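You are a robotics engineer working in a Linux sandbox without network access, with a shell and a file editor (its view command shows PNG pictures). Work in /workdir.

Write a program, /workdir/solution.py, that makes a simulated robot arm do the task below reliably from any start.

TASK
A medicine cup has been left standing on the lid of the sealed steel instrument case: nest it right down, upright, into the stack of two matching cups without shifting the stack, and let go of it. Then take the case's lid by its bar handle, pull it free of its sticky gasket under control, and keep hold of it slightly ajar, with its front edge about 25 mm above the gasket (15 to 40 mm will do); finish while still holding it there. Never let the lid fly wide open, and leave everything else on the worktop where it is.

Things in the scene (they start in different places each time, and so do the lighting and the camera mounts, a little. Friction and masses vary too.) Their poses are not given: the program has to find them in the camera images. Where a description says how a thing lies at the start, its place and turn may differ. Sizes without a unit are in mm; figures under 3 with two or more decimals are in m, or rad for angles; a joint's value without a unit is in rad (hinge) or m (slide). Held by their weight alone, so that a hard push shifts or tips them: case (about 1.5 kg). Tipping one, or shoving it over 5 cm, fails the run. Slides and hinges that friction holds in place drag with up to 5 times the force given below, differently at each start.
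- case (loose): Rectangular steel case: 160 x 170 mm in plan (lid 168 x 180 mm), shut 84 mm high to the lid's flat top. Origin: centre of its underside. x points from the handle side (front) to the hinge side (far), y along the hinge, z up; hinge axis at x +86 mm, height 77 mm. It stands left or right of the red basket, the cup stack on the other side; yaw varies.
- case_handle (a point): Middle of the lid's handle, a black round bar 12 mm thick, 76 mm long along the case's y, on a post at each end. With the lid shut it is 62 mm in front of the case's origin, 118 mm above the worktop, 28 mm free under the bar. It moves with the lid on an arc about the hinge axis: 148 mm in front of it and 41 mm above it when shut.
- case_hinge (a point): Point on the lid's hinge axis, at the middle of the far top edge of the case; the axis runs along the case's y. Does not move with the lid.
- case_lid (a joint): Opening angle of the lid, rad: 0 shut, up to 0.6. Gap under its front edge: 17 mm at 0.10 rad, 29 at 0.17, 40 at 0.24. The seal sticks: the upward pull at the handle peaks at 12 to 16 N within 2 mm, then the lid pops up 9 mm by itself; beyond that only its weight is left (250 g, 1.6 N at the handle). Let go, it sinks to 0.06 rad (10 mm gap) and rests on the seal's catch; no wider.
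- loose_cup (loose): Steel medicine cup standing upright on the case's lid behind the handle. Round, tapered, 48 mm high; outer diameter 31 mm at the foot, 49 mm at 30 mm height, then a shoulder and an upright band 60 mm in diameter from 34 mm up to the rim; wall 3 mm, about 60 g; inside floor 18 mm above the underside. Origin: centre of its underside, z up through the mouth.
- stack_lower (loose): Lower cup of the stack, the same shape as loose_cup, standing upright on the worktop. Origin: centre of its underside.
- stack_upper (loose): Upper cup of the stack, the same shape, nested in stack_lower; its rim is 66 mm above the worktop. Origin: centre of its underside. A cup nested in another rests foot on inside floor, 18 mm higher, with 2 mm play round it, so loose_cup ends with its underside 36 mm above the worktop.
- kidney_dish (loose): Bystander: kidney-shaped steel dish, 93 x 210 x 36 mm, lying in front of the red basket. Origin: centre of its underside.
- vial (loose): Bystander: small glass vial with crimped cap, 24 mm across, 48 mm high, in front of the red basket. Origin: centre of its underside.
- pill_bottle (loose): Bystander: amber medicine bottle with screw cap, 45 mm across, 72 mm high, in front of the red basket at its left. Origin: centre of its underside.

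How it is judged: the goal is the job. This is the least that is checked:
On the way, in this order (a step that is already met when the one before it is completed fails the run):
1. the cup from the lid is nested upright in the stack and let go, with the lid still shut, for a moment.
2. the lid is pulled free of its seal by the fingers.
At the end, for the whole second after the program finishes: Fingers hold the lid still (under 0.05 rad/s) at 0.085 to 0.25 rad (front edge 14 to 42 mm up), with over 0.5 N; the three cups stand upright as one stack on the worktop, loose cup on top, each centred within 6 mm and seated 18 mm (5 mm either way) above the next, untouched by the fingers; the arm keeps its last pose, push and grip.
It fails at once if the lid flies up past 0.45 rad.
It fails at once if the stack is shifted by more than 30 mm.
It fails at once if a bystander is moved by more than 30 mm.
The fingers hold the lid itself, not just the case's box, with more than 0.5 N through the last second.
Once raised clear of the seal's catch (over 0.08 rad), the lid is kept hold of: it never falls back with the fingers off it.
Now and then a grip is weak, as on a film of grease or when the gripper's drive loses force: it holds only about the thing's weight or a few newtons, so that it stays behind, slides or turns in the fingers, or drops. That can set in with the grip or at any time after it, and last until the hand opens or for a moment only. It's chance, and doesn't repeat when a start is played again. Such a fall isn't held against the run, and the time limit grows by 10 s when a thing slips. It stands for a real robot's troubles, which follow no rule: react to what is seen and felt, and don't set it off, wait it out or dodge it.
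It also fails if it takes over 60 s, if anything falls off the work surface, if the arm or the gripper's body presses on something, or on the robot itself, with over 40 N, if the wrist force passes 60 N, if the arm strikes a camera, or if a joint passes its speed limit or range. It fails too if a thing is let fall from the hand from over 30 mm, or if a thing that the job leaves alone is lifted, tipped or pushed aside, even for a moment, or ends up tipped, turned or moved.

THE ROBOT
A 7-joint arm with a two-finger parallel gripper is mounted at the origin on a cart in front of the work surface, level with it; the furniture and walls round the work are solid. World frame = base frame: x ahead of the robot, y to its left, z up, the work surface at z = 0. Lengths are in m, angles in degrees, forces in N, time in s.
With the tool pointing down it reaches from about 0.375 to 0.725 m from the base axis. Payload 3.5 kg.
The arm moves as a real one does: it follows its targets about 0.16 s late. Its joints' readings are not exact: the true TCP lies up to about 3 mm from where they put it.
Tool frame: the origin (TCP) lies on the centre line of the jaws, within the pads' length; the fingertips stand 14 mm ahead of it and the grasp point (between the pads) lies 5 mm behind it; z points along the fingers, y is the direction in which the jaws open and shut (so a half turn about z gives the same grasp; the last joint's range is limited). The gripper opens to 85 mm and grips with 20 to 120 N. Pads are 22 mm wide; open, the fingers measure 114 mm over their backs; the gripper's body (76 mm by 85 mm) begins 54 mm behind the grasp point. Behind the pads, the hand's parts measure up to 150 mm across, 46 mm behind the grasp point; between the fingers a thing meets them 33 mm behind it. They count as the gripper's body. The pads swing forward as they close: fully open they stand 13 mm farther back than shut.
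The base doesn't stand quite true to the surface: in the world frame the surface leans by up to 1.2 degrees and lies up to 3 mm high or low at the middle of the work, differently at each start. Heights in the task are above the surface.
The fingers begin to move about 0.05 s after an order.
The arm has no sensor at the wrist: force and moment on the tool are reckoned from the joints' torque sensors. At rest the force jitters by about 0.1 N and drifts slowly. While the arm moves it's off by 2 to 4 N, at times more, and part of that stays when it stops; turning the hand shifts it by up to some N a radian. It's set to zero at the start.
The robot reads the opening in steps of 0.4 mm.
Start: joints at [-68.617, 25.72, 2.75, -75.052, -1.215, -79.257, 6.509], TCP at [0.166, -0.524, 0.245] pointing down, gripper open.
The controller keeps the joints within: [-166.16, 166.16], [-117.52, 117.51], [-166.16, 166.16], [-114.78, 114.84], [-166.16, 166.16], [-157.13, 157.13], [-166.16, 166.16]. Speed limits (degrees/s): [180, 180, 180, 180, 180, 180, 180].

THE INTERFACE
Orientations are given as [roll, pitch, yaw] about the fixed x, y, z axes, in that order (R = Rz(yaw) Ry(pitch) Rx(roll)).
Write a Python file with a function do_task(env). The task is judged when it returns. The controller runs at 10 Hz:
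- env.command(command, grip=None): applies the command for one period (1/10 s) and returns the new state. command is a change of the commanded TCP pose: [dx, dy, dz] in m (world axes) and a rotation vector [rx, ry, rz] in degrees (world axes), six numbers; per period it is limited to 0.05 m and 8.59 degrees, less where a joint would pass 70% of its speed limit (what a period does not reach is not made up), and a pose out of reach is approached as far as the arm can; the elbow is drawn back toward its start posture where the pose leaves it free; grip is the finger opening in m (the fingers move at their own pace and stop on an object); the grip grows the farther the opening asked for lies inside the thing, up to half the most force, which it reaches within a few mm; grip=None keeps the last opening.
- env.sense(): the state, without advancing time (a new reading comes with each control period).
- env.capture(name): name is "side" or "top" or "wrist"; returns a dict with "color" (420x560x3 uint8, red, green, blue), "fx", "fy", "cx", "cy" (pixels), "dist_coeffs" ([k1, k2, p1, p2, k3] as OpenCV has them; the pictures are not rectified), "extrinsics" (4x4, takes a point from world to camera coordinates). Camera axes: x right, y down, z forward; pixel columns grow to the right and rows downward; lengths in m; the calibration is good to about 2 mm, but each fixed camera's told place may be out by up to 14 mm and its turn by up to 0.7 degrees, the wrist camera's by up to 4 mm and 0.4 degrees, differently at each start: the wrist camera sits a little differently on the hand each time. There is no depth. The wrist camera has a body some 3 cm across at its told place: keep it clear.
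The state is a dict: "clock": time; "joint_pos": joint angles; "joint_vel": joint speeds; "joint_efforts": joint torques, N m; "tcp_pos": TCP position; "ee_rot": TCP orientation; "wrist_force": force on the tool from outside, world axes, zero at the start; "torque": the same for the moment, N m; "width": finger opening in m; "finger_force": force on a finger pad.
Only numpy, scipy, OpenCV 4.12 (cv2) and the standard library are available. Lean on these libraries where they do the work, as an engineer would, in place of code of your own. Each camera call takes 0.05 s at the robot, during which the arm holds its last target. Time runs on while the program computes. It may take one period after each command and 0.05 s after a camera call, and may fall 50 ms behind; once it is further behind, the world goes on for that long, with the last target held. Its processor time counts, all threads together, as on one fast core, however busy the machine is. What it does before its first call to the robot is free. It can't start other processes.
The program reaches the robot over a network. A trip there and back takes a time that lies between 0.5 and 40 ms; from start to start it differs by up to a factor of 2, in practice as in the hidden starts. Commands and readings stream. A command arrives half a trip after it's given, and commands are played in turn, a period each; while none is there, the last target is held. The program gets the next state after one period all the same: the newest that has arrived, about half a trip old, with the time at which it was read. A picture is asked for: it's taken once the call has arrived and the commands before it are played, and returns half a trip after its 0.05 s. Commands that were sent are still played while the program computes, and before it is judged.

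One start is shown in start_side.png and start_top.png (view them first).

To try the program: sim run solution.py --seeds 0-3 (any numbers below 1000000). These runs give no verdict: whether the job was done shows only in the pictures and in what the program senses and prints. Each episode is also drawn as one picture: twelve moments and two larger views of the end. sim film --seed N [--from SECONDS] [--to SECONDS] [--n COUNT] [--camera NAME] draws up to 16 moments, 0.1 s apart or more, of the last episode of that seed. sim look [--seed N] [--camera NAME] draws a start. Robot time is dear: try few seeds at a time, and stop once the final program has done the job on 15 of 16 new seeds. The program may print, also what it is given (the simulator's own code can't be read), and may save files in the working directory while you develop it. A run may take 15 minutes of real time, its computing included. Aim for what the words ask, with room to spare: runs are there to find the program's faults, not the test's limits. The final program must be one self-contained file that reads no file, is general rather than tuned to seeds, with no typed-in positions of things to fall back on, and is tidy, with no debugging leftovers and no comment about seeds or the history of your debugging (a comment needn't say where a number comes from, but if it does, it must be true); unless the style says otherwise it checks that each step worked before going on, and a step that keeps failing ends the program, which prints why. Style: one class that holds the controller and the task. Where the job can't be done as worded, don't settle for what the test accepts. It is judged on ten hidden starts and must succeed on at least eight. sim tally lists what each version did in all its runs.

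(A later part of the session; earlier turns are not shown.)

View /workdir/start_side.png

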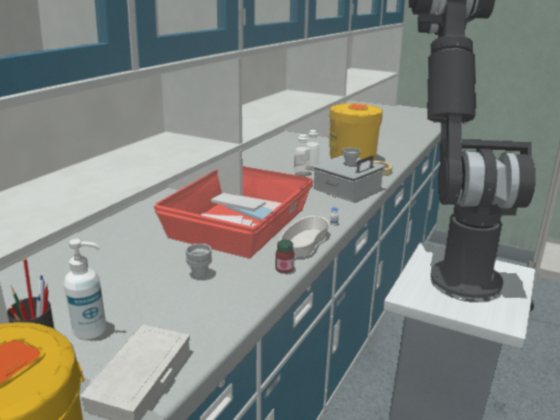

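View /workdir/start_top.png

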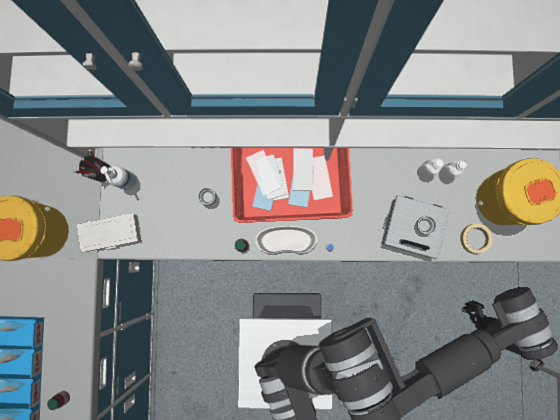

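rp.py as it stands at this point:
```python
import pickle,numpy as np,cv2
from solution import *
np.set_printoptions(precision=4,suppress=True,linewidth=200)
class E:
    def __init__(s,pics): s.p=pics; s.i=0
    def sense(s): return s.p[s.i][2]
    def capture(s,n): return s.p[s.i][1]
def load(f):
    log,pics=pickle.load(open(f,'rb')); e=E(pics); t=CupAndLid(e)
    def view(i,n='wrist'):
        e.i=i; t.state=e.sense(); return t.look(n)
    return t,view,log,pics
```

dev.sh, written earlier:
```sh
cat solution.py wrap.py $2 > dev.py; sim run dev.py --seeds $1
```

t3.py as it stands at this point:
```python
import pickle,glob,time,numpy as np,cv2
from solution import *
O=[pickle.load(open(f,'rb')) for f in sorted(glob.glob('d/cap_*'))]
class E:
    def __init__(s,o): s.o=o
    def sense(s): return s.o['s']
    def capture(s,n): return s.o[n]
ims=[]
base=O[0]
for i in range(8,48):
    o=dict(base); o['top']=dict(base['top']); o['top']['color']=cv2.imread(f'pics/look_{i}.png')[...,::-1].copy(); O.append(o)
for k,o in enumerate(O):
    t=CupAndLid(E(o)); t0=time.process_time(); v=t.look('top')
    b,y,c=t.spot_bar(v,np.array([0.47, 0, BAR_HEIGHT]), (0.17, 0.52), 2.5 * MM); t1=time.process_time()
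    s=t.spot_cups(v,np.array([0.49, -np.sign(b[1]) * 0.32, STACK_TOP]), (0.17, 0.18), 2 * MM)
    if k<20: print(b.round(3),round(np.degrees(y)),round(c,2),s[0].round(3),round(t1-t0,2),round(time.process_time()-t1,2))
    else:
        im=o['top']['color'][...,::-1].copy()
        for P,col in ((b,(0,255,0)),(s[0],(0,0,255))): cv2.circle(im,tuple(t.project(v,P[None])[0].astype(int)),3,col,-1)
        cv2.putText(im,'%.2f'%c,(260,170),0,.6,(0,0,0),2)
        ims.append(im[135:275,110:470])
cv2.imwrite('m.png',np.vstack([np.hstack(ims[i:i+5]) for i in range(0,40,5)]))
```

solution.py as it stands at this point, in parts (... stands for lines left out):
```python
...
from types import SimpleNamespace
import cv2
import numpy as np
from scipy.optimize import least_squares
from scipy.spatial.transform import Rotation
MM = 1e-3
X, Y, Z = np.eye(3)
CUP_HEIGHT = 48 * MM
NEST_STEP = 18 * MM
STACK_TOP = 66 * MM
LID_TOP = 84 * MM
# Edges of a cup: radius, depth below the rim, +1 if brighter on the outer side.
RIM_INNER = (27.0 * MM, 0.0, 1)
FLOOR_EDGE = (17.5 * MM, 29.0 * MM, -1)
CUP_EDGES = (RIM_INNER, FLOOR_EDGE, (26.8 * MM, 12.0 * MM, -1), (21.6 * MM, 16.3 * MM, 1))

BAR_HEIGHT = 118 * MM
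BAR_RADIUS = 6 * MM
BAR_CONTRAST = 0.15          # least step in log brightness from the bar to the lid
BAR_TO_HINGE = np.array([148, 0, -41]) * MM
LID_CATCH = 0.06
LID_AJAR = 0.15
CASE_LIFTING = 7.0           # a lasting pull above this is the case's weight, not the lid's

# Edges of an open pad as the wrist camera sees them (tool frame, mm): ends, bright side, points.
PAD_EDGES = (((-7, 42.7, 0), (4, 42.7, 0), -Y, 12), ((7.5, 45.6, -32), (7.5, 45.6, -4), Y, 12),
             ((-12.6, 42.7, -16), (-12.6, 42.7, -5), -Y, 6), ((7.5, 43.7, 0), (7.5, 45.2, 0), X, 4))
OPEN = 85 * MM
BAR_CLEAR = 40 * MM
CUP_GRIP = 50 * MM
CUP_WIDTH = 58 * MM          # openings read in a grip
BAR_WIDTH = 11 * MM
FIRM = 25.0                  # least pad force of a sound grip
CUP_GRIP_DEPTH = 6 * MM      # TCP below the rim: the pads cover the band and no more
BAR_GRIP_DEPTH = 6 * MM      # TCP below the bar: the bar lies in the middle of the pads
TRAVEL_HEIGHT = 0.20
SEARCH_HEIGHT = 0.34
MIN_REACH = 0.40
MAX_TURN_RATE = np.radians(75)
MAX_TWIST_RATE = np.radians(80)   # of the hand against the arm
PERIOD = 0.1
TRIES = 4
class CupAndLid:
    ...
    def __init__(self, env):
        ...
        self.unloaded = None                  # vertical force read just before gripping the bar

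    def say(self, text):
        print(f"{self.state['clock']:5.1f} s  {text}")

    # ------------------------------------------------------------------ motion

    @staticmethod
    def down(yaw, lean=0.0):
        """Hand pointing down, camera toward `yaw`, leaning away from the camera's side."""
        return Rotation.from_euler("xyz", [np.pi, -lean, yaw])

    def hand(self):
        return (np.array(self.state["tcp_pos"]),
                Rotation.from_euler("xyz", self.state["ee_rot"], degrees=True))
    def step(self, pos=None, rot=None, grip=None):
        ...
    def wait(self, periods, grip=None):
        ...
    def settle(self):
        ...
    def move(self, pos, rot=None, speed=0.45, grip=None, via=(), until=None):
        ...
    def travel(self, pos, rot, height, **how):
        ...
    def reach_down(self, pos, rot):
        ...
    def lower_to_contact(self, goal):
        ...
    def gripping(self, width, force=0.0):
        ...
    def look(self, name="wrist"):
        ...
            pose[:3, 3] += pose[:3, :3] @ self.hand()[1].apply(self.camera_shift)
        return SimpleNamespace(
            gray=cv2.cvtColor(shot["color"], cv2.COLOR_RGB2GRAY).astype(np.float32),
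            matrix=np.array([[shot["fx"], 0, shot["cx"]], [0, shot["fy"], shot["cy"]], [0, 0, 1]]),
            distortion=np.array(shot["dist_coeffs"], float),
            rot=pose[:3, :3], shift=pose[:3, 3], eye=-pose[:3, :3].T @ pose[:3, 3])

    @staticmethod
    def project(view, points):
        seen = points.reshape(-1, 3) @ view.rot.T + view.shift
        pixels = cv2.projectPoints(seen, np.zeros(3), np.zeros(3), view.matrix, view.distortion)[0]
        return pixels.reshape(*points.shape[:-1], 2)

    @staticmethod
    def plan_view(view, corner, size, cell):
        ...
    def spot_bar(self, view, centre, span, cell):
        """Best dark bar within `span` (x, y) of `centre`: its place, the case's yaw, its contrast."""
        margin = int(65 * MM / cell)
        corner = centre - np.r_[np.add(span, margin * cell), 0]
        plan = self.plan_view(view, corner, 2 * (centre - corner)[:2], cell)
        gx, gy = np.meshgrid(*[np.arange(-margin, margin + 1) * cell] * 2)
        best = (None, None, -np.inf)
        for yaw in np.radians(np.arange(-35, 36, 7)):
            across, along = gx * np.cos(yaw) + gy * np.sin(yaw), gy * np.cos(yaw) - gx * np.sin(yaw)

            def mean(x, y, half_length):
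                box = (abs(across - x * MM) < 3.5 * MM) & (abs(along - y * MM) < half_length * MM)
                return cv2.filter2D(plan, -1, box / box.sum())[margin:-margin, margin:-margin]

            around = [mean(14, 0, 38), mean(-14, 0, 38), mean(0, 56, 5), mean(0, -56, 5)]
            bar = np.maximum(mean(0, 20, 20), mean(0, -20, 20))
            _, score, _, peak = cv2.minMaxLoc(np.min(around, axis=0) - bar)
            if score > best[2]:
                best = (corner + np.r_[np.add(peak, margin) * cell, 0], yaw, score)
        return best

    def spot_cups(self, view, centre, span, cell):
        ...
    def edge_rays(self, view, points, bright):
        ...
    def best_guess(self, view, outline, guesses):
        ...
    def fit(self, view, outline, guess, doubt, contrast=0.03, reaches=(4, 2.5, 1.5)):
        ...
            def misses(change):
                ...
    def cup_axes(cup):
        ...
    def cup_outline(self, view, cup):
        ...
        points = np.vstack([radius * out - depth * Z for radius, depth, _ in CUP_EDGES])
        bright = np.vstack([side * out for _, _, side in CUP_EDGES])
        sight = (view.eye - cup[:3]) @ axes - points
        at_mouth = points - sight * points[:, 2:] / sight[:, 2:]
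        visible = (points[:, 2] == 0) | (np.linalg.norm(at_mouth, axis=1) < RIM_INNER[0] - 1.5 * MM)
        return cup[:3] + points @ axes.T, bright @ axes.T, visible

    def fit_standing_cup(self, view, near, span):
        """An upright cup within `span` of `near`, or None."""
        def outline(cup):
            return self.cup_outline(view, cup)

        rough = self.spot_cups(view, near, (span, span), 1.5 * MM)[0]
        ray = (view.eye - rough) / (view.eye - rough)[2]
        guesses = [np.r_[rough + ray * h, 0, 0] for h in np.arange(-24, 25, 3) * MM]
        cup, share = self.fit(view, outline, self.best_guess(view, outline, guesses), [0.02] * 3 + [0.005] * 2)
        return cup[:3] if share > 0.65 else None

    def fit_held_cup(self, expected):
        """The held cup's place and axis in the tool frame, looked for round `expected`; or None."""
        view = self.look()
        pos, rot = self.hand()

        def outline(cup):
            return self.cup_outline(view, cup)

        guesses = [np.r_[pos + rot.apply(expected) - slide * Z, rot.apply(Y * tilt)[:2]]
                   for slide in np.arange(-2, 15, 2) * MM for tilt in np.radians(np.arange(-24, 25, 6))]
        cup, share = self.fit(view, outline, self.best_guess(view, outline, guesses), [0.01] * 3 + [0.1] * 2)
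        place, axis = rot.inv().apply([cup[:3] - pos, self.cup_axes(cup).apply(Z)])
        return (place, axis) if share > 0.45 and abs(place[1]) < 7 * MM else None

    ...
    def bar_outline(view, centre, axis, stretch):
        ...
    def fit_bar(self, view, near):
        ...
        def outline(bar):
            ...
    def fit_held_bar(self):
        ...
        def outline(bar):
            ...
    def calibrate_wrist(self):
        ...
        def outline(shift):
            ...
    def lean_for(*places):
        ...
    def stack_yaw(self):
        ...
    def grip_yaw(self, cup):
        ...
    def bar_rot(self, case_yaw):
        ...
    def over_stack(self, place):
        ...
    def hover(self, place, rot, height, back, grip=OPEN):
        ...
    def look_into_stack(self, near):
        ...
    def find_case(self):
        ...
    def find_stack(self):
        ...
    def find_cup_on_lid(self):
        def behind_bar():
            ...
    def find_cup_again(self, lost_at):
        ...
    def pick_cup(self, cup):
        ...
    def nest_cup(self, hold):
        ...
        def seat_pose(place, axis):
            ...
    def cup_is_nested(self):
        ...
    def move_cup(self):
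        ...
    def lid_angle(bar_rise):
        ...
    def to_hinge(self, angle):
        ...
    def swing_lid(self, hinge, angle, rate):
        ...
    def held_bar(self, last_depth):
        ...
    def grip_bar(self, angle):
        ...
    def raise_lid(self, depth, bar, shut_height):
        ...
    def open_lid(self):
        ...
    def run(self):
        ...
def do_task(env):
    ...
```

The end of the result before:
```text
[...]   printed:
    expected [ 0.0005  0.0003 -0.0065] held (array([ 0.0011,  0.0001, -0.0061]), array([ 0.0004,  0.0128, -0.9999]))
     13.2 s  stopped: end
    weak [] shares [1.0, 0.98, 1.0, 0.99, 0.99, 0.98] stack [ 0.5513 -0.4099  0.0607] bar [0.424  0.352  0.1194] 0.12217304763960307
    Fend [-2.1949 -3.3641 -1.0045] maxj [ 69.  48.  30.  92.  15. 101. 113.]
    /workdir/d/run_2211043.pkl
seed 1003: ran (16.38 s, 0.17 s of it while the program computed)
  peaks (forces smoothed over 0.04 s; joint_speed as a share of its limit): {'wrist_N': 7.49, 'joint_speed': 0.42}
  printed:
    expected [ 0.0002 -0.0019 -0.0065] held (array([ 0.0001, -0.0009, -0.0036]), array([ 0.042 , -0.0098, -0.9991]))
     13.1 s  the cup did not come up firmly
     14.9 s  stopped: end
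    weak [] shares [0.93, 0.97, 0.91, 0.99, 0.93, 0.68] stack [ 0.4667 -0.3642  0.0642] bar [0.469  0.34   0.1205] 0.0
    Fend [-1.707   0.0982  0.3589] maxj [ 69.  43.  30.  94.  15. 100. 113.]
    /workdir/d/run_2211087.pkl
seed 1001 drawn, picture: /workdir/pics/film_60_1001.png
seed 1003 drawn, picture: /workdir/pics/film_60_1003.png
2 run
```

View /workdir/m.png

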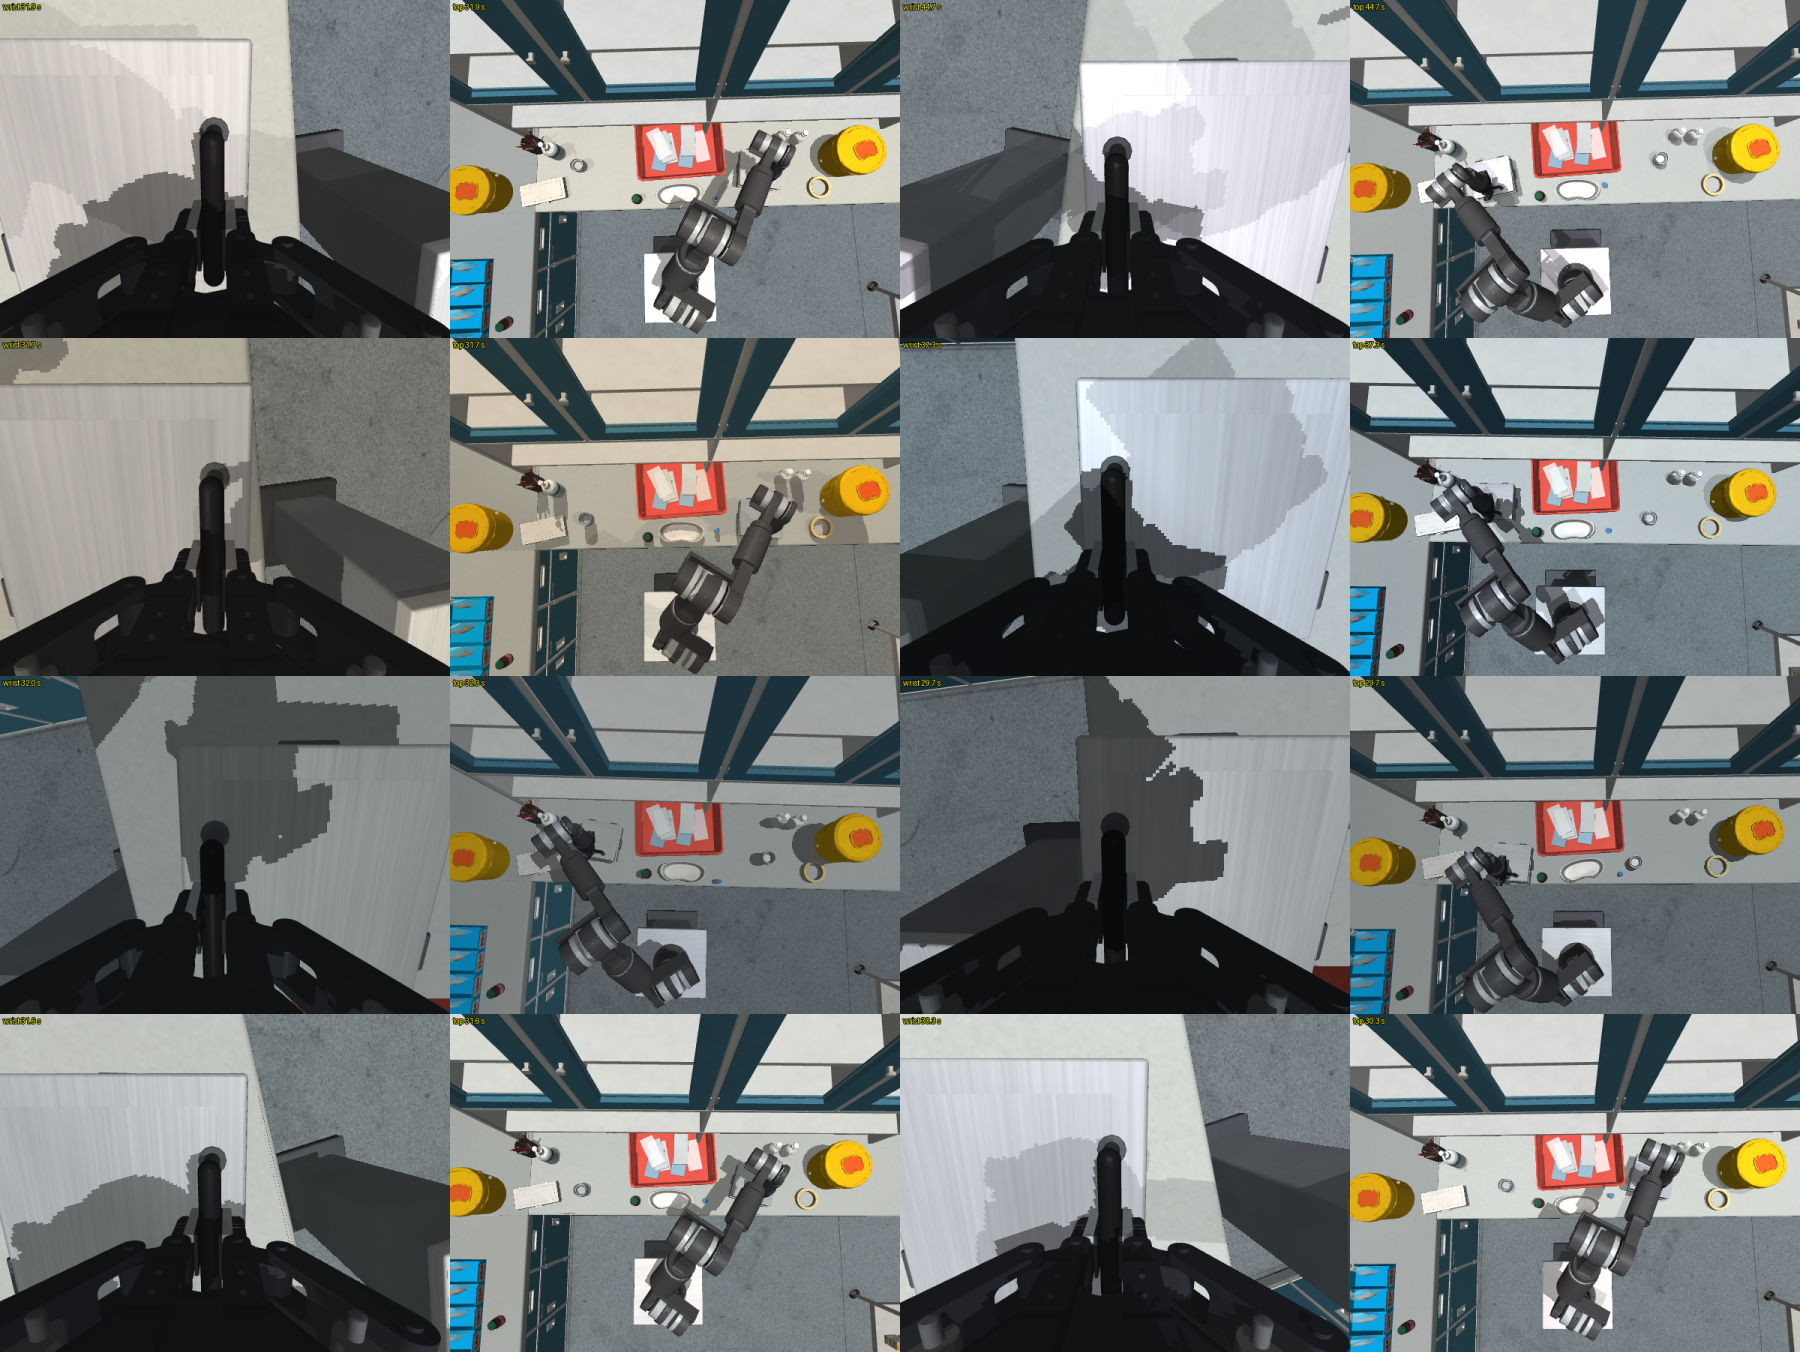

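```bash
cd /workdir; cat > t5.py <<'E'
from rp import *
import glob
ims=[]
F=sorted(glob.glob('d/run_*'))
F=[f for f in F if f>='d/run_2196781.pkl']
rng=np.random.default_rng(0)
for f in F:
    t,view,log,pics=load(f); t.say=lambda x:0
    view(1); t.calibrate_wrist()
    out=[]
    orig=t.fit
    def ff(*a,**k):
        r=orig(*a,**k); t.last=r; return r
    t.fit=ff
    for i,(n,c,s) in enumerate(pics):
        if n=='wrist' and 0.055<s['width']<0.061:
            v=view(i); R=[]
            for k in range(6):
                r=t.fit_held_cup(np.array([.001,0,-.006])+rng.uniform(-.002,.002,3)); R.append(np.r_[r[0]*1000,np.degrees(r[1][0]),t.last[1]] if r else [np.nan]*5)
            R=np.array(R); print(f,i,R.mean(0).round(2),np.ptp(R,axis=0).round(2))
            if f>='d/run_2211043.pkl':
                im=cv2.resize(((c['color'][170:370,160:370,::-1]/255.)**.6*255).astype('uint8'),None,fx=4,fy=4,interpolation=cv2.INTER_CUBIC)
                P,B,m=t.cup_outline(v,t.last[0])
                for u in t.project(v,P[m]): cv2.circle(im,tuple(((u-[160,170]+.5)*4).astype(int)),2,(0,0,255),-1)
                ims.append(im)
cv2.imwrite('m.png',np.hstack(ims[:2]))
E
python3 t5.py
```

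View /workdir/m.png

```text
d/run_2196781.pkl 6 [ 2.88  0.15 -5.77 14.04  0.95] [0.22 0.35 0.94 0.77 0.11]
d/run_2196781.pkl 7 [ 2.87  0.05 -5.78 13.8   0.97] [0.03 0.01 0.03 0.1  0.01]
d/run_2196789.pkl 6 [ 1.25  0.09 -5.43 14.35  1.  ] [0.04 0.02 0.12 0.05 0.  ]
d/run_2196789.pkl 7 [ 1.33  0.23 -5.49 14.39  0.99] [0.09 0.13 0.33 0.16 0.07]
d/run_2196852.pkl 6 [ 2.76  0.01 -5.44 14.79  0.94] [0.12 0.08 0.15 0.26 0.02]
d/run_2196852.pkl 7 [nan nan nan nan nan] [nan nan nan nan nan]
d/run_2196991.pkl 6 [ 1.71  0.06 -5.69 15.19  0.96] [0.26 0.04 0.07 0.42 0.04]
d/run_2196991.pkl 7 [ 1.62  0.16 -5.32 15.25  1.  ] [0.02 0.01 0.05 0.04 0.01]
d/run_2197752.pkl 6 [ 2.64  0.14 -5.4  14.51  0.88] [1.25 0.59 1.75 2.44 0.36]
d/run_2197752.pkl 7 [ 2.55  0.15 -4.97 14.55  0.89] [1.94 0.8  4.47 0.62 0.51]
d/run_2197779.pkl 6 [ 2.11  0.17 -5.62 14.45  0.98] [0.06 0.1  0.34 0.18 0.07]
d/run_2197779.pkl 7 [ 2.24  0.09 -5.7  14.52  0.99] [0.03 0.02 0.05 0.1  0.01]
d/run_2198055.pkl 8 [ 1.79  0.21 -5.5  14.93  0.98] [0.02 0.   0.05 0.01 0.01]
d/run_2198055.pkl 9 [ 1.47  0.31 -4.62 15.12  0.84] [1.15 0.57 2.8  1.1  0.46]
d/run_2198060.pkl 8 [ 2.04  0.16 -5.2  15.5   1.  ] [0.01 0.01 0.05 0.03 0.01]
d/run_2198060.pkl 9 [ 2.19  0.11 -5.32 15.64  0.99] [0.02 0.02 0.05 0.05 0.01]
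d/run_2201284.pkl 6 [ 0.81  0.01 -5.74  0.31  0.95] [0.62 0.37 1.02 2.25 0.18]
d/run_2201284.pkl 9 [ 0.33  0.13 -6.75 -0.05  0.95] [0.47 0.19 0.09 0.91 0.05]
d/run_2201284.pkl 10 [ 0.8  -0.42 -5.9   1.36  0.85] [2.31 2.29 5.08 9.51 0.49]
d/run_2202543.pkl 6 [ 0.56  0.13 -6.29  4.79  0.99] [0.04 0.03 0.03 0.13 0.  ]
d/run_2204144.pkl 6 [ 0.86 -0.19 -5.1   1.57  0.89] [3.07 1.54 4.13 9.94 0.53]
d/run_2204144.pkl 7 [ 0.4   0.05 -5.86 -0.13  0.97] [0.55 0.22 0.26 1.04 0.06]
d/run_2205858.pkl 6 [nan nan nan nan nan] [nan nan nan nan nan]
d/run_2205858.pkl 9 [ 0.99  0.39 -5.45  1.37  0.9 ] [ 4.18  1.32  1.87 10.61  0.42]
d/run_2205858.pkl 10 [ 0.32  0.3  -5.56 -0.39  0.89] [0.41 1.62 1.77 0.91 0.22]
d/run_2207187.pkl 6 [nan nan nan nan nan] [nan nan nan nan nan]
d/run_2207187.pkl 7 [ 1.16  0.08 -5.69 -0.02  0.94] [0.04 0.04 0.07 0.04 0.02]
d/run_2211043.pkl 6 [ 1.6   0.41 -6.85  0.08  0.9 ] [2.55 1.55 5.39 2.71 0.4 ]
d/run_2211043.pkl 9 [nan nan nan nan nan] [nan nan nan nan nan]
d/run_2211087.pkl 6 [ 0.64 -0.09 -5.67  1.15  0.81] [1.52 1.36 3.8  2.96 0.25]
```

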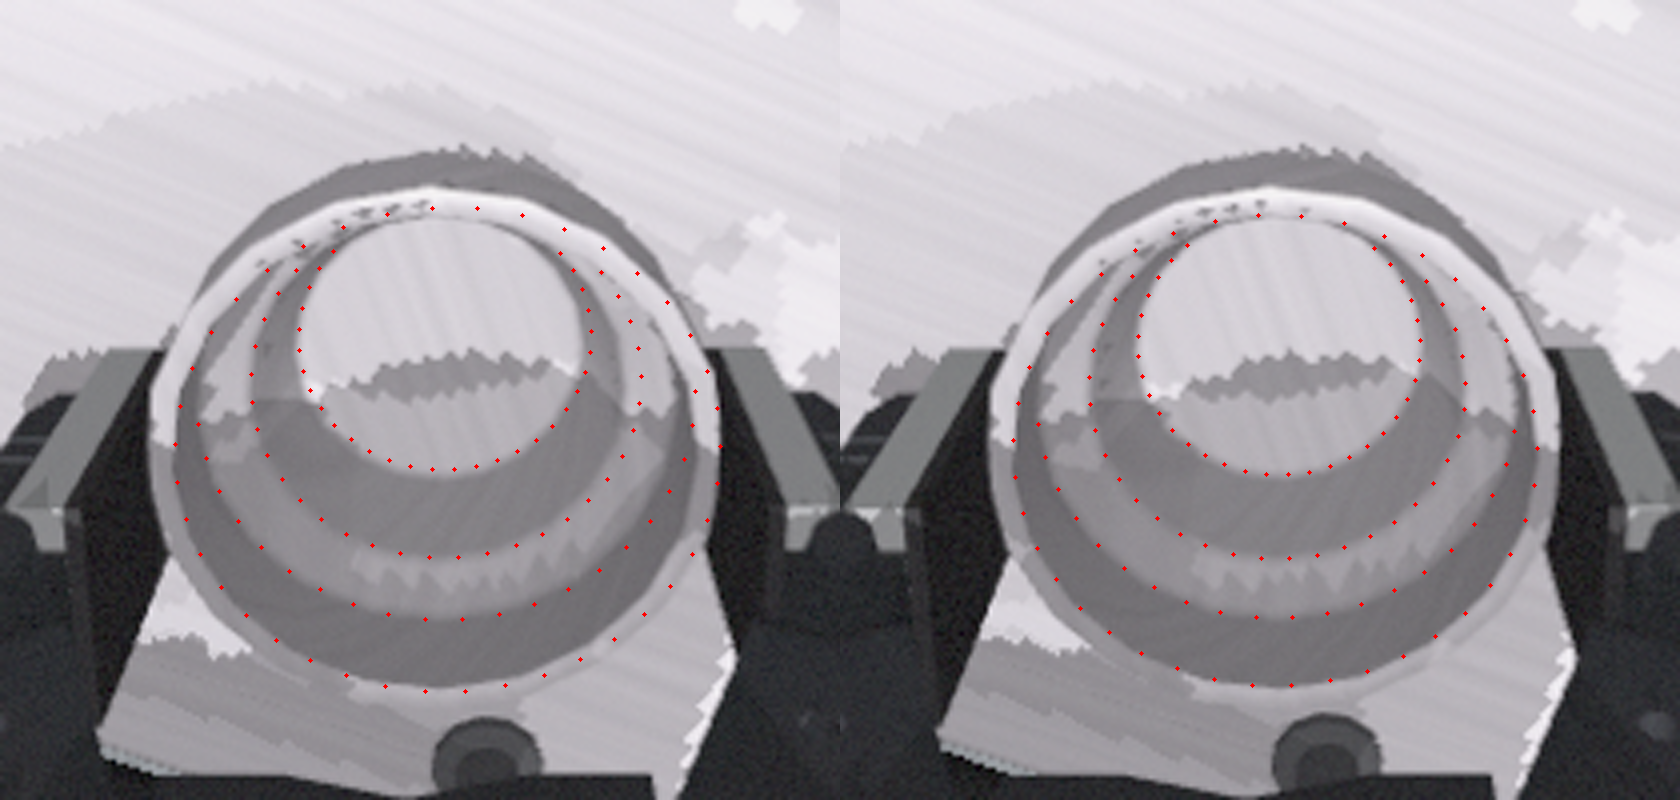

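```bash
cd /workdir; python3 - <<'E'
exec(open('ed.py').read())
sub("        guesses = [np.r_[pos + rot.apply(expected) - slide","        place, axis = rot.inv()",'''        centred = pos + rot.apply(expected * [1, 0, 1])
        cup = self.best_guess(view, outline, [
            np.r_[centred + rot.apply(X * shift) - slide * Z, rot.apply(Y * tilt)[:2]]
            for shift in np.array([-1.5, 0, 1.5]) * MM for slide in np.arange(-2, 15, 2) * MM
            for tilt in np.radians(np.arange(-20, 21, 5))])
        nudges = np.mgrid[-2:3, -2:3, -2:3:2, :1, :1].reshape(5, -1).T * MM
        cup, share = self.fit(view, outline, self.best_guess(view, outline, cup + nudges),
                              [0.01] * 3 + [0.1] * 2, reaches=(4, 4, 2.5, 1.5))
''')
rep("share > 0.45 and","share > 0.65 and")
save()
E
time python3 t5.py
```

```text
d/run_2196781.pkl 6 [ 2.96  0.21 -5.94 14.01  0.97] [0.01 0.01 0.02 0.06 0.01]
d/run_2196781.pkl 7 [ 2.88  0.05 -5.78 13.81  0.97] [0.01 0.01 0.01 0.05 0.  ]
d/run_2196789.pkl 6 [ 1.26  0.08 -5.45 14.35  1.  ] [0.01 0.   0.02 0.02 0.  ]
d/run_2196789.pkl 7 [ 1.35  0.21 -5.53 14.4   1.  ] [0.01 0.01 0.03 0.05 0.  ]
d/run_2196852.pkl 6 [ 2.79  0.01 -5.48 14.83  0.94] [0.01 0.01 0.02 0.03 0.01]
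d/run_2196852.pkl 7 [ 2.7  -0.14 -5.26 14.73  0.96] [0.01 0.01 0.02 0.03 0.01]
d/run_2196991.pkl 6 [ 1.75  0.06 -5.71 15.27  0.97] [0.02 0.01 0.03 0.07 0.01]
d/run_2196991.pkl 7 [ 1.62  0.16 -5.33 15.25  1.  ] [0.01 0.01 0.02 0.02 0.  ]
d/run_2197752.pkl 6 [ 3.03  0.1  -5.82 14.79  0.98] [0.01 0.   0.01 0.01 0.  ]
d/run_2197752.pkl 7 [ 2.88  0.02 -5.71 14.45  0.98] [0.02 0.01 0.02 0.04 0.01]
d/run_2197779.pkl 6 [ 2.12  0.18 -5.68 14.41  0.99] [0.01 0.01 0.02 0.02 0.  ]
d/run_2197779.pkl 7 [ 2.24  0.09 -5.7  14.53  0.99] [0.01 0.01 0.02 0.07 0.01]
d/run_2198055.pkl 8 [ 1.79  0.21 -5.5  14.93  0.98] [0.01 0.01 0.02 0.02 0.01]
d/run_2198055.pkl 9 [ 1.85  0.12 -5.56 14.81  0.99] [0.01 0.01 0.01 0.04 0.  ]
d/run_2198060.pkl 8 [ 2.05  0.15 -5.22 15.49  1.  ] [0.01 0.   0.01 0.02 0.  ]
d/run_2198060.pkl 9 [ 2.19  0.11 -5.34 15.62  0.99] [0.01 0.   0.02 0.04 0.  ]
d/run_2201284.pkl 6 [ 0.59  0.03 -5.95 -0.38  0.99] [0.03 0.   0.04 0.03 0.01]
d/run_2201284.pkl 9 [ 0.14  0.08 -6.73 -0.46  0.98] [0.01 0.01 0.02 0.02 0.  ]
d/run_2201284.pkl 10 [ 0.27 -0.03 -6.77 -0.56  0.95] [0.01 0.01 0.05 0.05 0.02]
d/run_2202543.pkl 6 [ 0.55  0.12 -6.29  4.76  0.99] [0.01 0.01 0.01 0.05 0.  ]
d/run_2204144.pkl 6 [ 0.34  0.07 -5.79 -0.1   0.98] [0.01 0.01 0.04 0.04 0.  ]
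d/run_2204144.pkl 7 [ 0.48  0.02 -5.93 -0.05  0.99] [0.   0.01 0.02 0.03 0.01]
d/run_2205858.pkl 6 [ 0.49  0.07 -0.21 -0.4   0.96] [0.01 0.01 0.03 0.05 0.01]
d/run_2205858.pkl 9 [ 0.28  0.18 -5.75 -0.43  0.98] [0.01 0.01 0.02 0.03 0.01]
d/run_2205858.pkl 10 [ 0.36  0.03 -5.84 -0.57  0.93] [0.03 0.01 0.04 0.03 0.02]
d/run_2207187.pkl 6 [ 0.9   0.33 -5.95  0.11  0.94] [0.   0.   0.01 0.01 0.02]
d/run_2207187.pkl 7 [ 1.17  0.09 -5.71 -0.02  0.93] [0.02 0.02 0.04 0.02 0.01]
d/run_2211043.pkl 6 [ 1.1   0.14 -6.08  0.07  0.98] [0.03 0.01 0.03 0.04 0.  ]
d/run_2211043.pkl 9 [ 1.2   0.1  -7.28  0.05  0.97] [0.01 0.01 0.04 0.04 0.01]
d/run_2211087.pkl 6 [ 0.2   0.15 -6.16 -0.34  0.84] [0.05 0.02 0.04 0.13 0.03]

real	0m28.170s
user	0m27.242s
sys	0m1.800s
```

```bash
cd /workdir; cat > t6.py <<'E'
from rp import *
import glob
F=[f for f in sorted(glob.glob('d/run_*')) if f>='d/run_2196781.pkl']
rng=np.random.default_rng(0)
for f in F:
    t,view,log,pics=load(f); t.say=lambda x:0
    view(0,'top'); t.find_case(); view(1); t.calibrate_wrist()
    orig=t.fit
    def ff(*a,**k):
        r=orig(*a,**k); t.last=r; return r
    t.fit=ff
    o=[]
    for i,z in ((3,.066),(4,.132),(5,.132)):
        v=view(i); p=t.hand()[0]; c0=t.fit_standing_cup(v,np.r_[p[:2]+(.06*t.hand()[1].apply(X)[:2] if i==4 else 0),z],.05)
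        R=[]
        for k in range(8):
            r=t.fit_standing_cup(v,c0+rng.uniform(-1,1,3)*[.008,.008,.018 if i==3 else .01],.02); R.append(np.r_[r*1000,t.last[1]] if r is not None else [np.nan]*4)
        R=np.array(R); o.append('%.1f/%.2f'%(np.ptp(R[:,:3],axis=0).max(),R[:,3].min()))
    for i,(n,c,s) in enumerate(pics):
        if n=='wrist' and abs(s['width']-.04)<.002:
            v=view(i); p,r=t.hand(); R=[]
            for k in range(4):
                b=t.fit_bar(v,np.r_[(p+.02*r.apply(X))[:2]+rng.uniform(-.01,.01,2),p[2]-.05]); R.append(np.r_[r.inv().apply(b[0])[:2]*1000,np.degrees(b[1]),t.last[1]] if b else [np.nan]*4)
            R=np.array(R); o.append('bar %s %.2f'%(np.ptp(R[:,:3],axis=0).round(1),R[:,3].min()))
    print(f,*o)
E
python3 t6.py
```

```text
d/run_2196781.pkl nan/nan 0.0/1.00 0.0/0.98 bar [16.9  0.5  0.1] 0.98
d/run_2196789.pkl nan/nan 0.0/1.00 0.0/1.00 bar [12.9  0.5  0.1] 1.00
d/run_2196852.pkl nan/nan 0.1/0.95 0.0/0.98 bar [2.4 0.1 0. ] 0.94
d/run_2196991.pkl nan/nan 0.0/0.99 0.1/0.97 bar [2.1 0.1 0. ] 0.98
d/run_2197752.pkl nan/nan 0.0/0.99 0.0/0.99 bar [0.5 0.1 0. ] 1.00
d/run_2197779.pkl nan/nan 0.0/0.99 nan/nan bar [0.9 0.1 0.1] 0.98
d/run_2198055.pkl nan/nan 0.0/0.99 0.0/0.99 bar [1.3 0.  0.1] 0.98
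d/run_2198060.pkl 0.0/1.00 0.0/0.96 0.0/0.99 bar [1.8 0.  0. ] 1.00
d/run_2201284.pkl nan/nan 0.0/0.98 0.0/0.98 bar [2.1 0.  0. ] 1.00
d/run_2202543.pkl 1.1/0.78 0.1/0.99 0.1/1.00 bar [1.9 0.1 0. ] 0.98
d/run_2204144.pkl nan/nan 0.0/0.99 0.0/0.99 bar [1.4 0.1 0. ] 1.00 bar [1.1 0.  0.1] 1.00
d/run_2205858.pkl 0.5/0.91 0.0/0.99 0.2/0.94 bar [0.8 0.1 0.1] 0.98 bar [2.  0.  0.1] 1.00
d/run_2207187.pkl nan/nan 0.0/0.97 0.0/0.99 bar [3.2 0.1 0.1] 0.94 bar [2.7 0.  0. ] 1.00
d/run_2211043.pkl 0.0/1.00 0.0/0.99 0.0/0.99
d/run_2211087.pkl 1.0/0.85 0.0/0.99 nan/nan
```

```bash
cd /workdir; python3 - <<'E'
exec(open('ed.py').read())
sub("        rough = self.spot_cups(view, near, (span","        return cup[:3] if share",'''        guesses = []
        for level in (-14 * MM, 0, 14 * MM):
            rough = self.spot_cups(view, near + level * Z, (span, span), 1.5 * MM)[0]
            ray = (view.eye - rough) / (view.eye - rough)[2]
            guesses += [np.r_[rough + ray * h, 0, 0] for h in np.arange(-12, 13, 3) * MM]
        cup, share = self.fit_cup(view, guesses, tilt_doubt=0.005)
''')
rep('''        """An upright cup within `span` of `near`, or None."""
        def outline(cup):
            return self.cup_outline(view, cup)

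''','''        """An upright cup within `span` of `near`, or None."""
''')
rep("        cup, share = self.fit_cup(view, guesses, tilt_doubt=0.005)\n        return cup[:3] if share > 0.65 else None\n","        cup = self.fit_cup(view, guesses, tilt_doubt=0.005)\n        return None if cup is None else cup[:3]\n")
rep("    def fit_standing_cup(",'''    def fit_cup(self, view, guesses, tilt_doubt):
        """Place and tilt of a cup that lies near one of the guesses, or None."""
        def outline(cup):
            return self.cup_outline(view, cup)

        nudges = np.mgrid[-2:3, -2:3, -2:3:2, :1, :1].reshape(5, -1).T * MM
        cup = self.best_guess(view, outline, self.best_guess(view, outline, guesses) + nudges)
        cup, share = self.fit(view, outline, cup, [0.02] * 3 + [tilt_doubt] * 2, reaches=(4, 4, 2.5, 1.5))
        return cup if share > 0.65 else None

    def fit_standing_cup(''')
sub('''        """The held cup's place and axis''',"    @staticmethod\n    def bar_outline",'''        """The held cup's place and axis in the tool frame, looked for round `expected`; or None."""
        view = self.look()
        pos, rot = self.hand()
        centred = pos + rot.apply(expected * [1, 0, 1])
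        guesses = [np.r_[centred + rot.apply(X * shift) - slide * Z, rot.apply(Y * tilt)[:2]]
                   for shift in np.array([-1.5, 0, 1.5]) * MM for slide in np.arange(-2, 15, 2) * MM
                   for tilt in np.radians(np.arange(-20, 21, 5))]
        cup = self.fit_cup(view, guesses, tilt_doubt=0.1)
        if cup is None:
            return None
        return tuple(rot.inv().apply([cup[:3] - pos, self.cup_axes(cup).apply(Z)]))

''')
sub("            around = [mean(14","            if score > best",'''            beside = np.minimum(mean(14, 0, 38), mean(-14, 0, 38))
            beyond = np.minimum(mean(0, 52, 4), mean(0, -52, 4))
            bar = np.maximum(mean(0, 20, 20), mean(0, -20, 20))
            ends = np.maximum(mean(0, 37, 4), mean(0, -37, 4))
            _, score, _, peak = cv2.minMaxLoc(np.minimum(beside, beyond) - bar + (beyond - ends) / 2)
''')
rep("# least step in log brightness from the bar to the lid","# least contrast, in log brightness, that counts as the bar")
save()
E
python3 t6.py; python3 t5.py | awk '{print $NF, $(NF-1), $(NF-2)}' | sort | tail -4; python3 t3.py | head -20
```

View /workdir/m.png

```text
d/run_2196781.pkl 0.0/0.99 0.0/1.00 0.0/0.98 bar [1.3 0.  0. ] 1.00
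d/run_2196789.pkl 0.0/1.00 0.0/1.00 0.0/1.00 bar [1.3 0.  0.1] 1.00
d/run_2196852.pkl 0.0/0.98 0.0/0.95 0.0/0.98 bar [0.6 0.  0.1] 0.98
d/run_2196991.pkl 0.0/0.97 0.0/0.99 0.1/0.97 bar [5.4 0.2 0.1] 1.00
d/run_2197752.pkl 0.0/0.99 0.0/0.99 0.0/0.99 bar [0.6 0.1 0. ] 1.00
d/run_2197779.pkl 0.0/1.00 0.0/0.99 0.0/0.99 bar [2.8 0.1 0. ] 1.00
d/run_2198055.pkl 0.0/0.99 0.1/0.99 0.0/0.99 bar [0.8 0.  0. ] 1.00
d/run_2198060.pkl 0.0/1.00 0.0/0.96 0.0/0.99 bar [1.5 0.  0. ] 1.00
d/run_2201284.pkl 0.0/0.96 0.0/0.98 0.0/0.98 bar [1.9 0.  0. ] 1.00
d/run_2202543.pkl 0.1/0.99 0.0/0.99 0.0/1.00 bar [3.2 0.1 0. ] 1.00
d/run_2204144.pkl 0.0/1.00 0.0/0.99 0.0/0.99 bar [5.  0.4 0.1] 1.00 bar [2.9 0.  0. ] 1.00
d/run_2205858.pkl 0.1/0.98 0.0/0.99 0.1/0.94 bar [0.8 0.1 0.1] 1.00 bar [3.4 0.  0.1] 1.00
d/run_2207187.pkl 0.0/0.99 0.0/0.97 0.0/0.99 bar [3.2 0.1 0.1] 1.00 bar [2.5 0.  0.1] 1.00
d/run_2211043.pkl 0.0/1.00 0.0/0.99 0.0/0.99
d/run_2211087.pkl 0.1/0.89 0.0/0.99 0.0/0.93
] 0. 0.05
] 0. 0.05
] 0. 0.07
] 0. 0.09
[ WARN:0@0.563] global loadsave.cpp:275 findDecoder imread_('pics/look_8.png'): can't open/read file: check file path/integrity
Traceback (most recent call last):
  File "/workdir/t3.py", line 11, in <module>
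    o=dict(base); o['top']=dict(base['top']); o['top']['color']=cv2.imread(f'pics/look_{i}.png')[...,::-1].copy(); O.append(o)
                                                                ~~~~~~~~~~~~~~~~~~~~~~~~~~~~~~~~^^^^^^^^^^
TypeError: 'NoneType' object is not subscriptable
```

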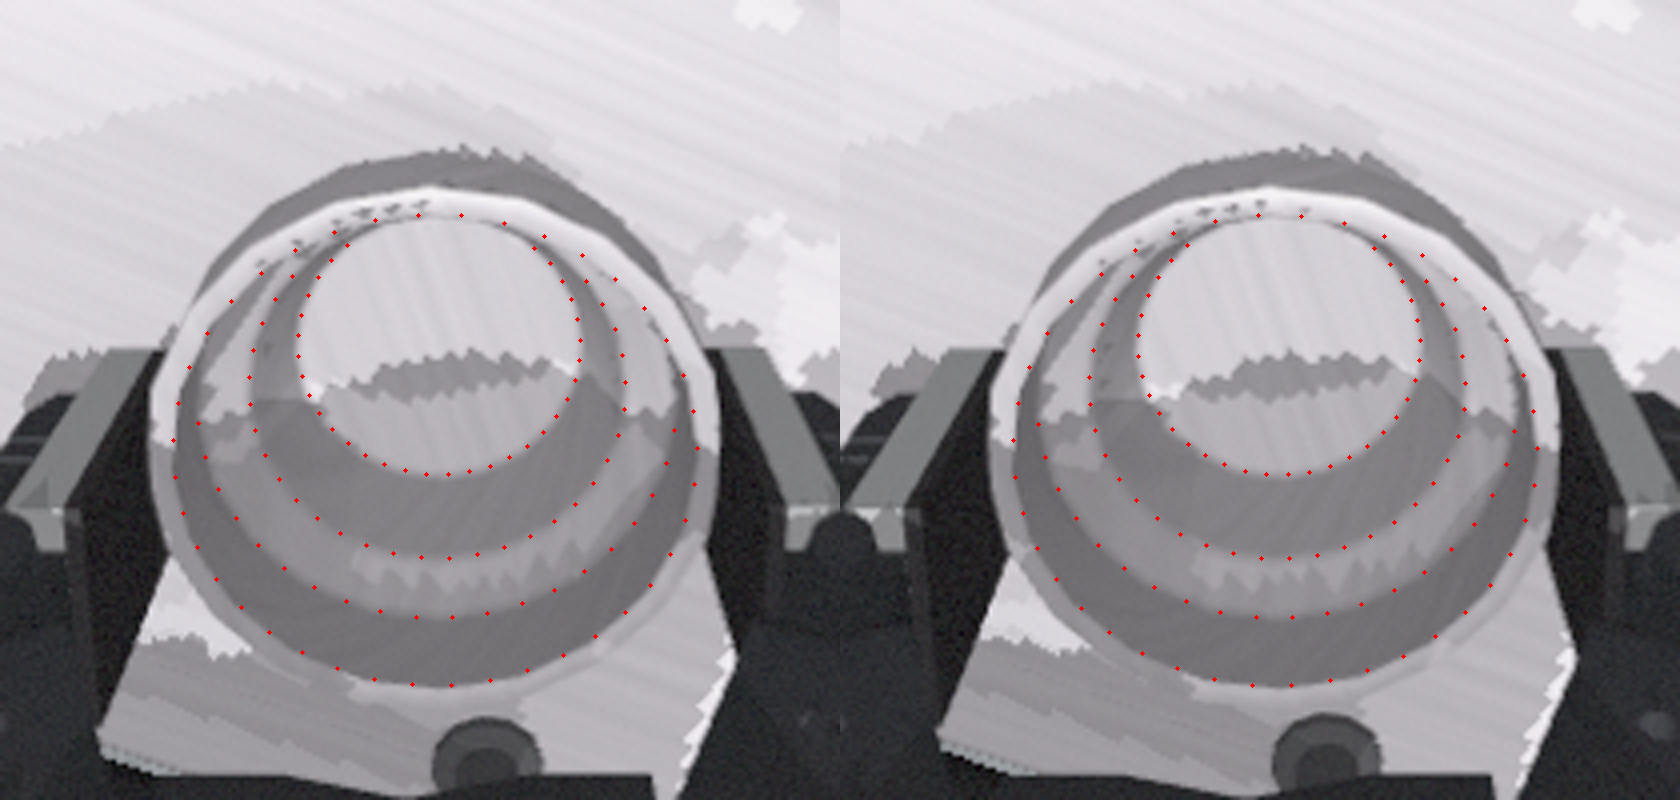

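```bash
cd /workdir; sed -i "s#pics/look_#old/look_#; s/(0.17, 0.52), 2.5 \* MM/(0.17,0.5),3*MM/; s/((b,(0,255,0)),(s\[0\],(0,0,255)))/((b,(0,255,0)),)/" t3.py; python3 t3.py | tail -3; python3 - <<'E'
from rp import *
import glob
sh=[]
for f in sorted(glob.glob('d/run_*')):
    t,view,log,pics=load(f); orig=t.fit
    def ff(*a,**k):
        r=orig(*a,**k); t.last=r; return r
    t.fit=ff
    for i,(n,c,s) in enumerate(pics):
        if n=='wrist' and s['tcp_pos'][2]>.3 and (i==1 or i==len(pics)-1):
            v=view(i); m=np.array([.52,s['tcp_pos'][1],.066 if i==1 else .048]); o=[]
            for r in t.spot_cups(v,m,(.18,.24),.002): t.fit_standing_cup(v,r,.005); o.append(round(float(t.last[1]),2))
            print(f[-11:],i,o,end=' | ')
E
```

View /workdir/m.png

```text
[0.375 0.364 0.118] 0 1.85 [ 0.57  -0.394  0.066] 0.24 0.01
[0.417 0.325 0.118] 0 1.94 [ 0.584 -0.32   0.066] 0.25 0.01
[0.438 0.355 0.118] 0 1.44 [ 0.424 -0.214  0.066] 0.24 0.01
2187226.pkl 1 [0.88, 0.35, 0.19] | 2187274.pkl 1 [0.96, 0.2, 0.33] | 2187279.pkl 1 [0.92, 0.58, 0.24] | 2188181.pkl 1 [0.98, 0.31, 0.41] | 2188575.pkl 1 [0.89, 0.35, 0.38] | 2189290.pkl 1 [0.99, 0.38, 0.36] | 2189290.pkl 10 [0.5, 0.4, 0.31] | 2189928.pkl 1 [0.99, 0.47, 0.27] | 2189928.pkl 10 [0.36, 0.29, 0.42] | 2190555.pkl 1 [0.98, 0.55, 0.54] | 2190555.pkl 10 [0.45, 0.32, 0.42] | 2191191.pkl 1 [0.98, 0.2, 0.31] | 2191191.pkl 10 [0.99, 0.39, 0.3] | 2191899.pkl 1 [0.99, 0.33, 0.38] | 2191899.pkl 10 [0.96, 0.4, 0.22] | 2194702.pkl 1 [0.99, 0.45, 0.31] | 2194798.pkl 1 [0.97, 0.53, 0.27] | 2194834.pkl 1 [0.88, 0.29, 0.37] | 2196781.pkl 1 [0.98, 0.41, 0.26] | 2196789.pkl 1 [0.99, 0.58, 0.54] | 2196852.pkl 1 [0.98, 0.43, 0.23] | 2196991.pkl 1 [0.97, 0.4, 0.4] | 2197752.pkl 1 [0.97, 0.42, 0.22] | 2197779.pkl 1 [0.99, 0.39, 0.28] | 2198055.pkl 1 [0.97, 0.26, 0.34] | 2198060.pkl 1 [0.93, 0.16, 0.27] | 2201284.pkl 1 [0.98, 0.39, 0.24] | 2202543.pkl 1 [0.99, 0.43, 0.66] | 2204144.pkl 1 [0.96, 0.36, 0.55] | 2205858.pkl 1 [0.93,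 0.24, 0.49] | 2207187.pkl 1 [0.97, 0.31, 0.3] | 2211043.pkl 1 [0.98, 0.39, 0.2] | 2211087.pkl 1 [0.96, 0.3, 0.4] |
```

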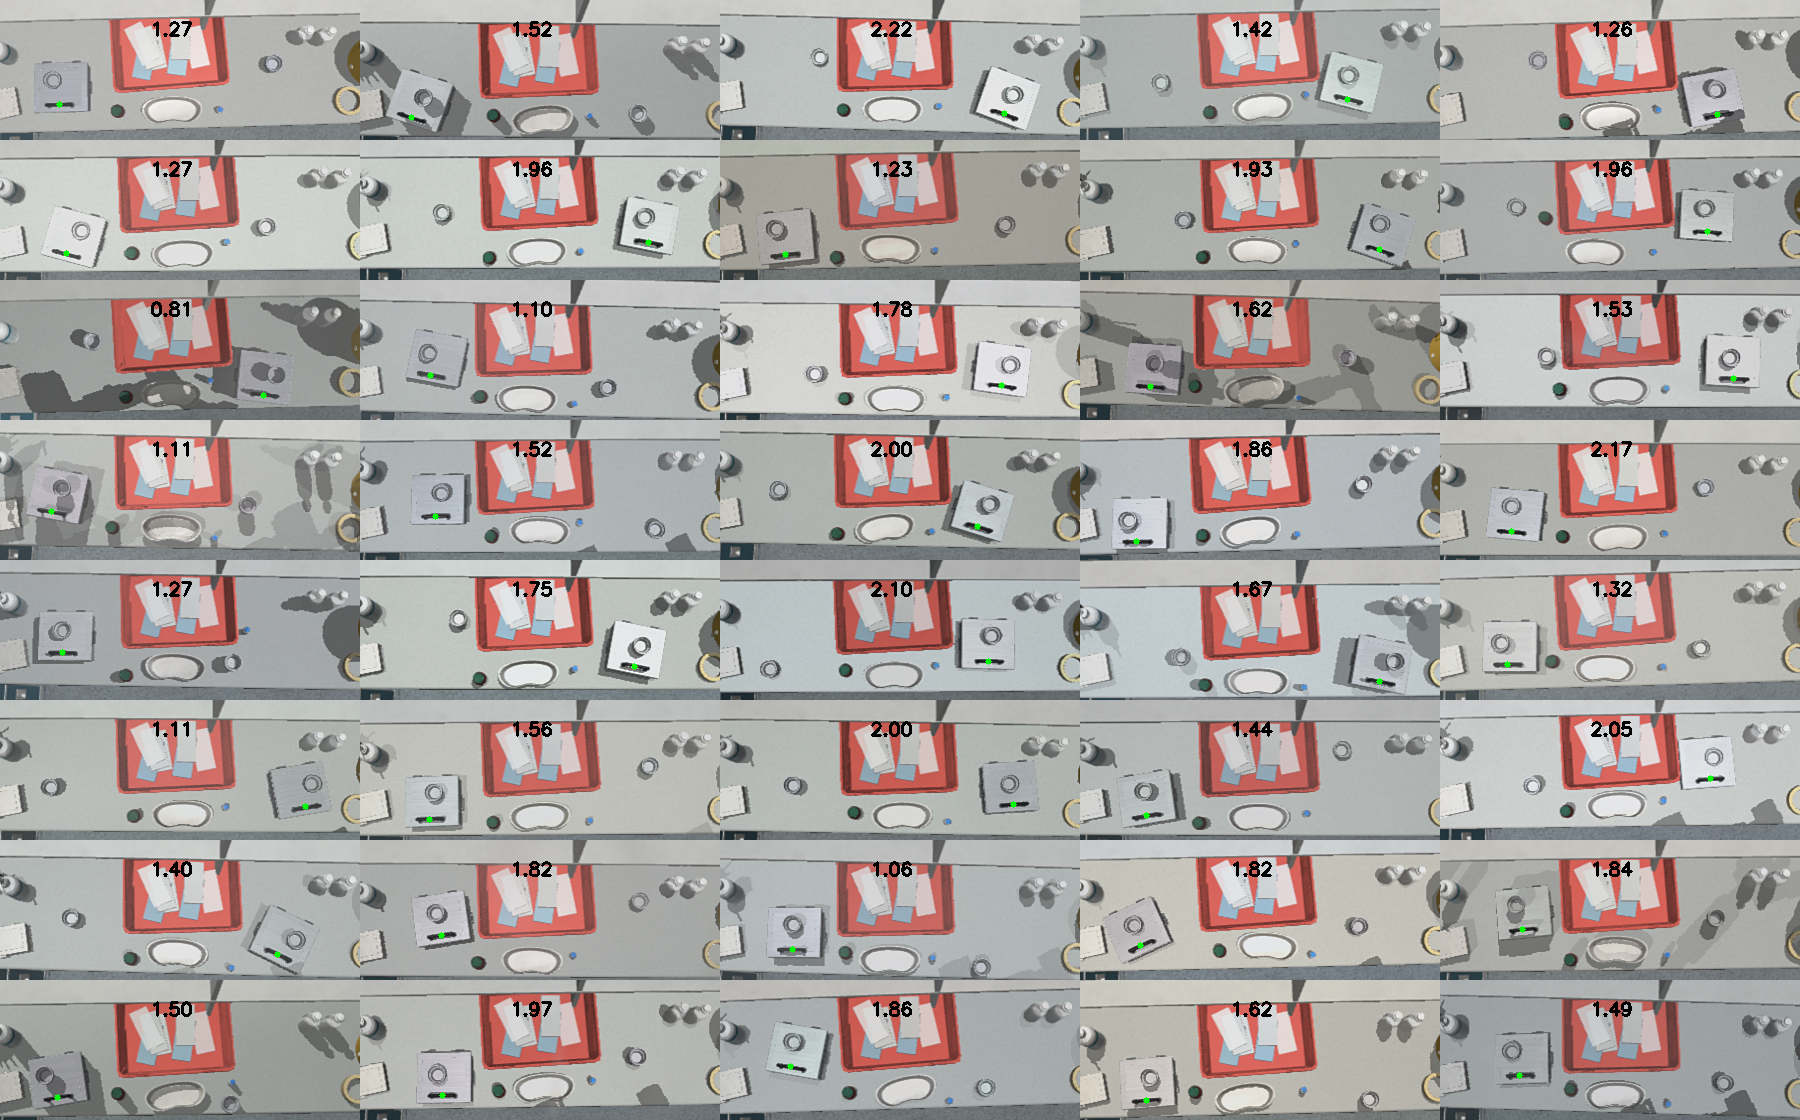

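```bash
cd /workdir; sed -i 's/return cup if share > 0.65 else None/return cup if share > 0.72 else None/' solution.py; cat > pl.py <<'E'

_nc=CupAndLid.nest_cup
def _n(self,hold):
    if hasattr(self,'once'): return _nc(self,hold)
    self.once=1; self.travel(np.array([.545,0.02,.075]),self.down(0),.19); self.lower_to_contact(np.array([.545,.02,.05])); print(self.pos); self.wait(3,.075)
    self.move(self.pos+.1*Z)
CupAndLid.nest_cup=_n
E
bash dev.sh 51 pl.py
```

```text
seed 51: ran (43.2 s, 0.27 s of it while the program computed)
  peaks (forces smoothed over 0.04 s; joint_speed as a share of its limit): {'wrist_N': 14.03, 'joint_speed': 0.44}
  printed:
    [0.545  0.02   0.0439]
     32.1 s  the stack's top rim is 17.5 mm higher than before and 0.5 mm aside
     41.7 s  holding the lid at 0.149 rad
    weak [] shares [0.99, 1.0, 1.0, 1.0, 0.96, 0.97, 0.98, 0.99, 0.98, 0.97, 0.99, 1.0, 1.0, 1.0, 1.0, 1.0] stack [0.5347 0.3715 0.0613] bar [ 0.427  -0.379   0.1212] -0.38160943663719543
    Fend [-2.6249  3.4621 -0.263 ] maxj [ 69.  47.  33.  99.  17. 101. 139.]
    /workdir/d/run_2214887.pkl
seed 51 drawn, picture: /workdir/pics/film_61_51.png
1 run
```

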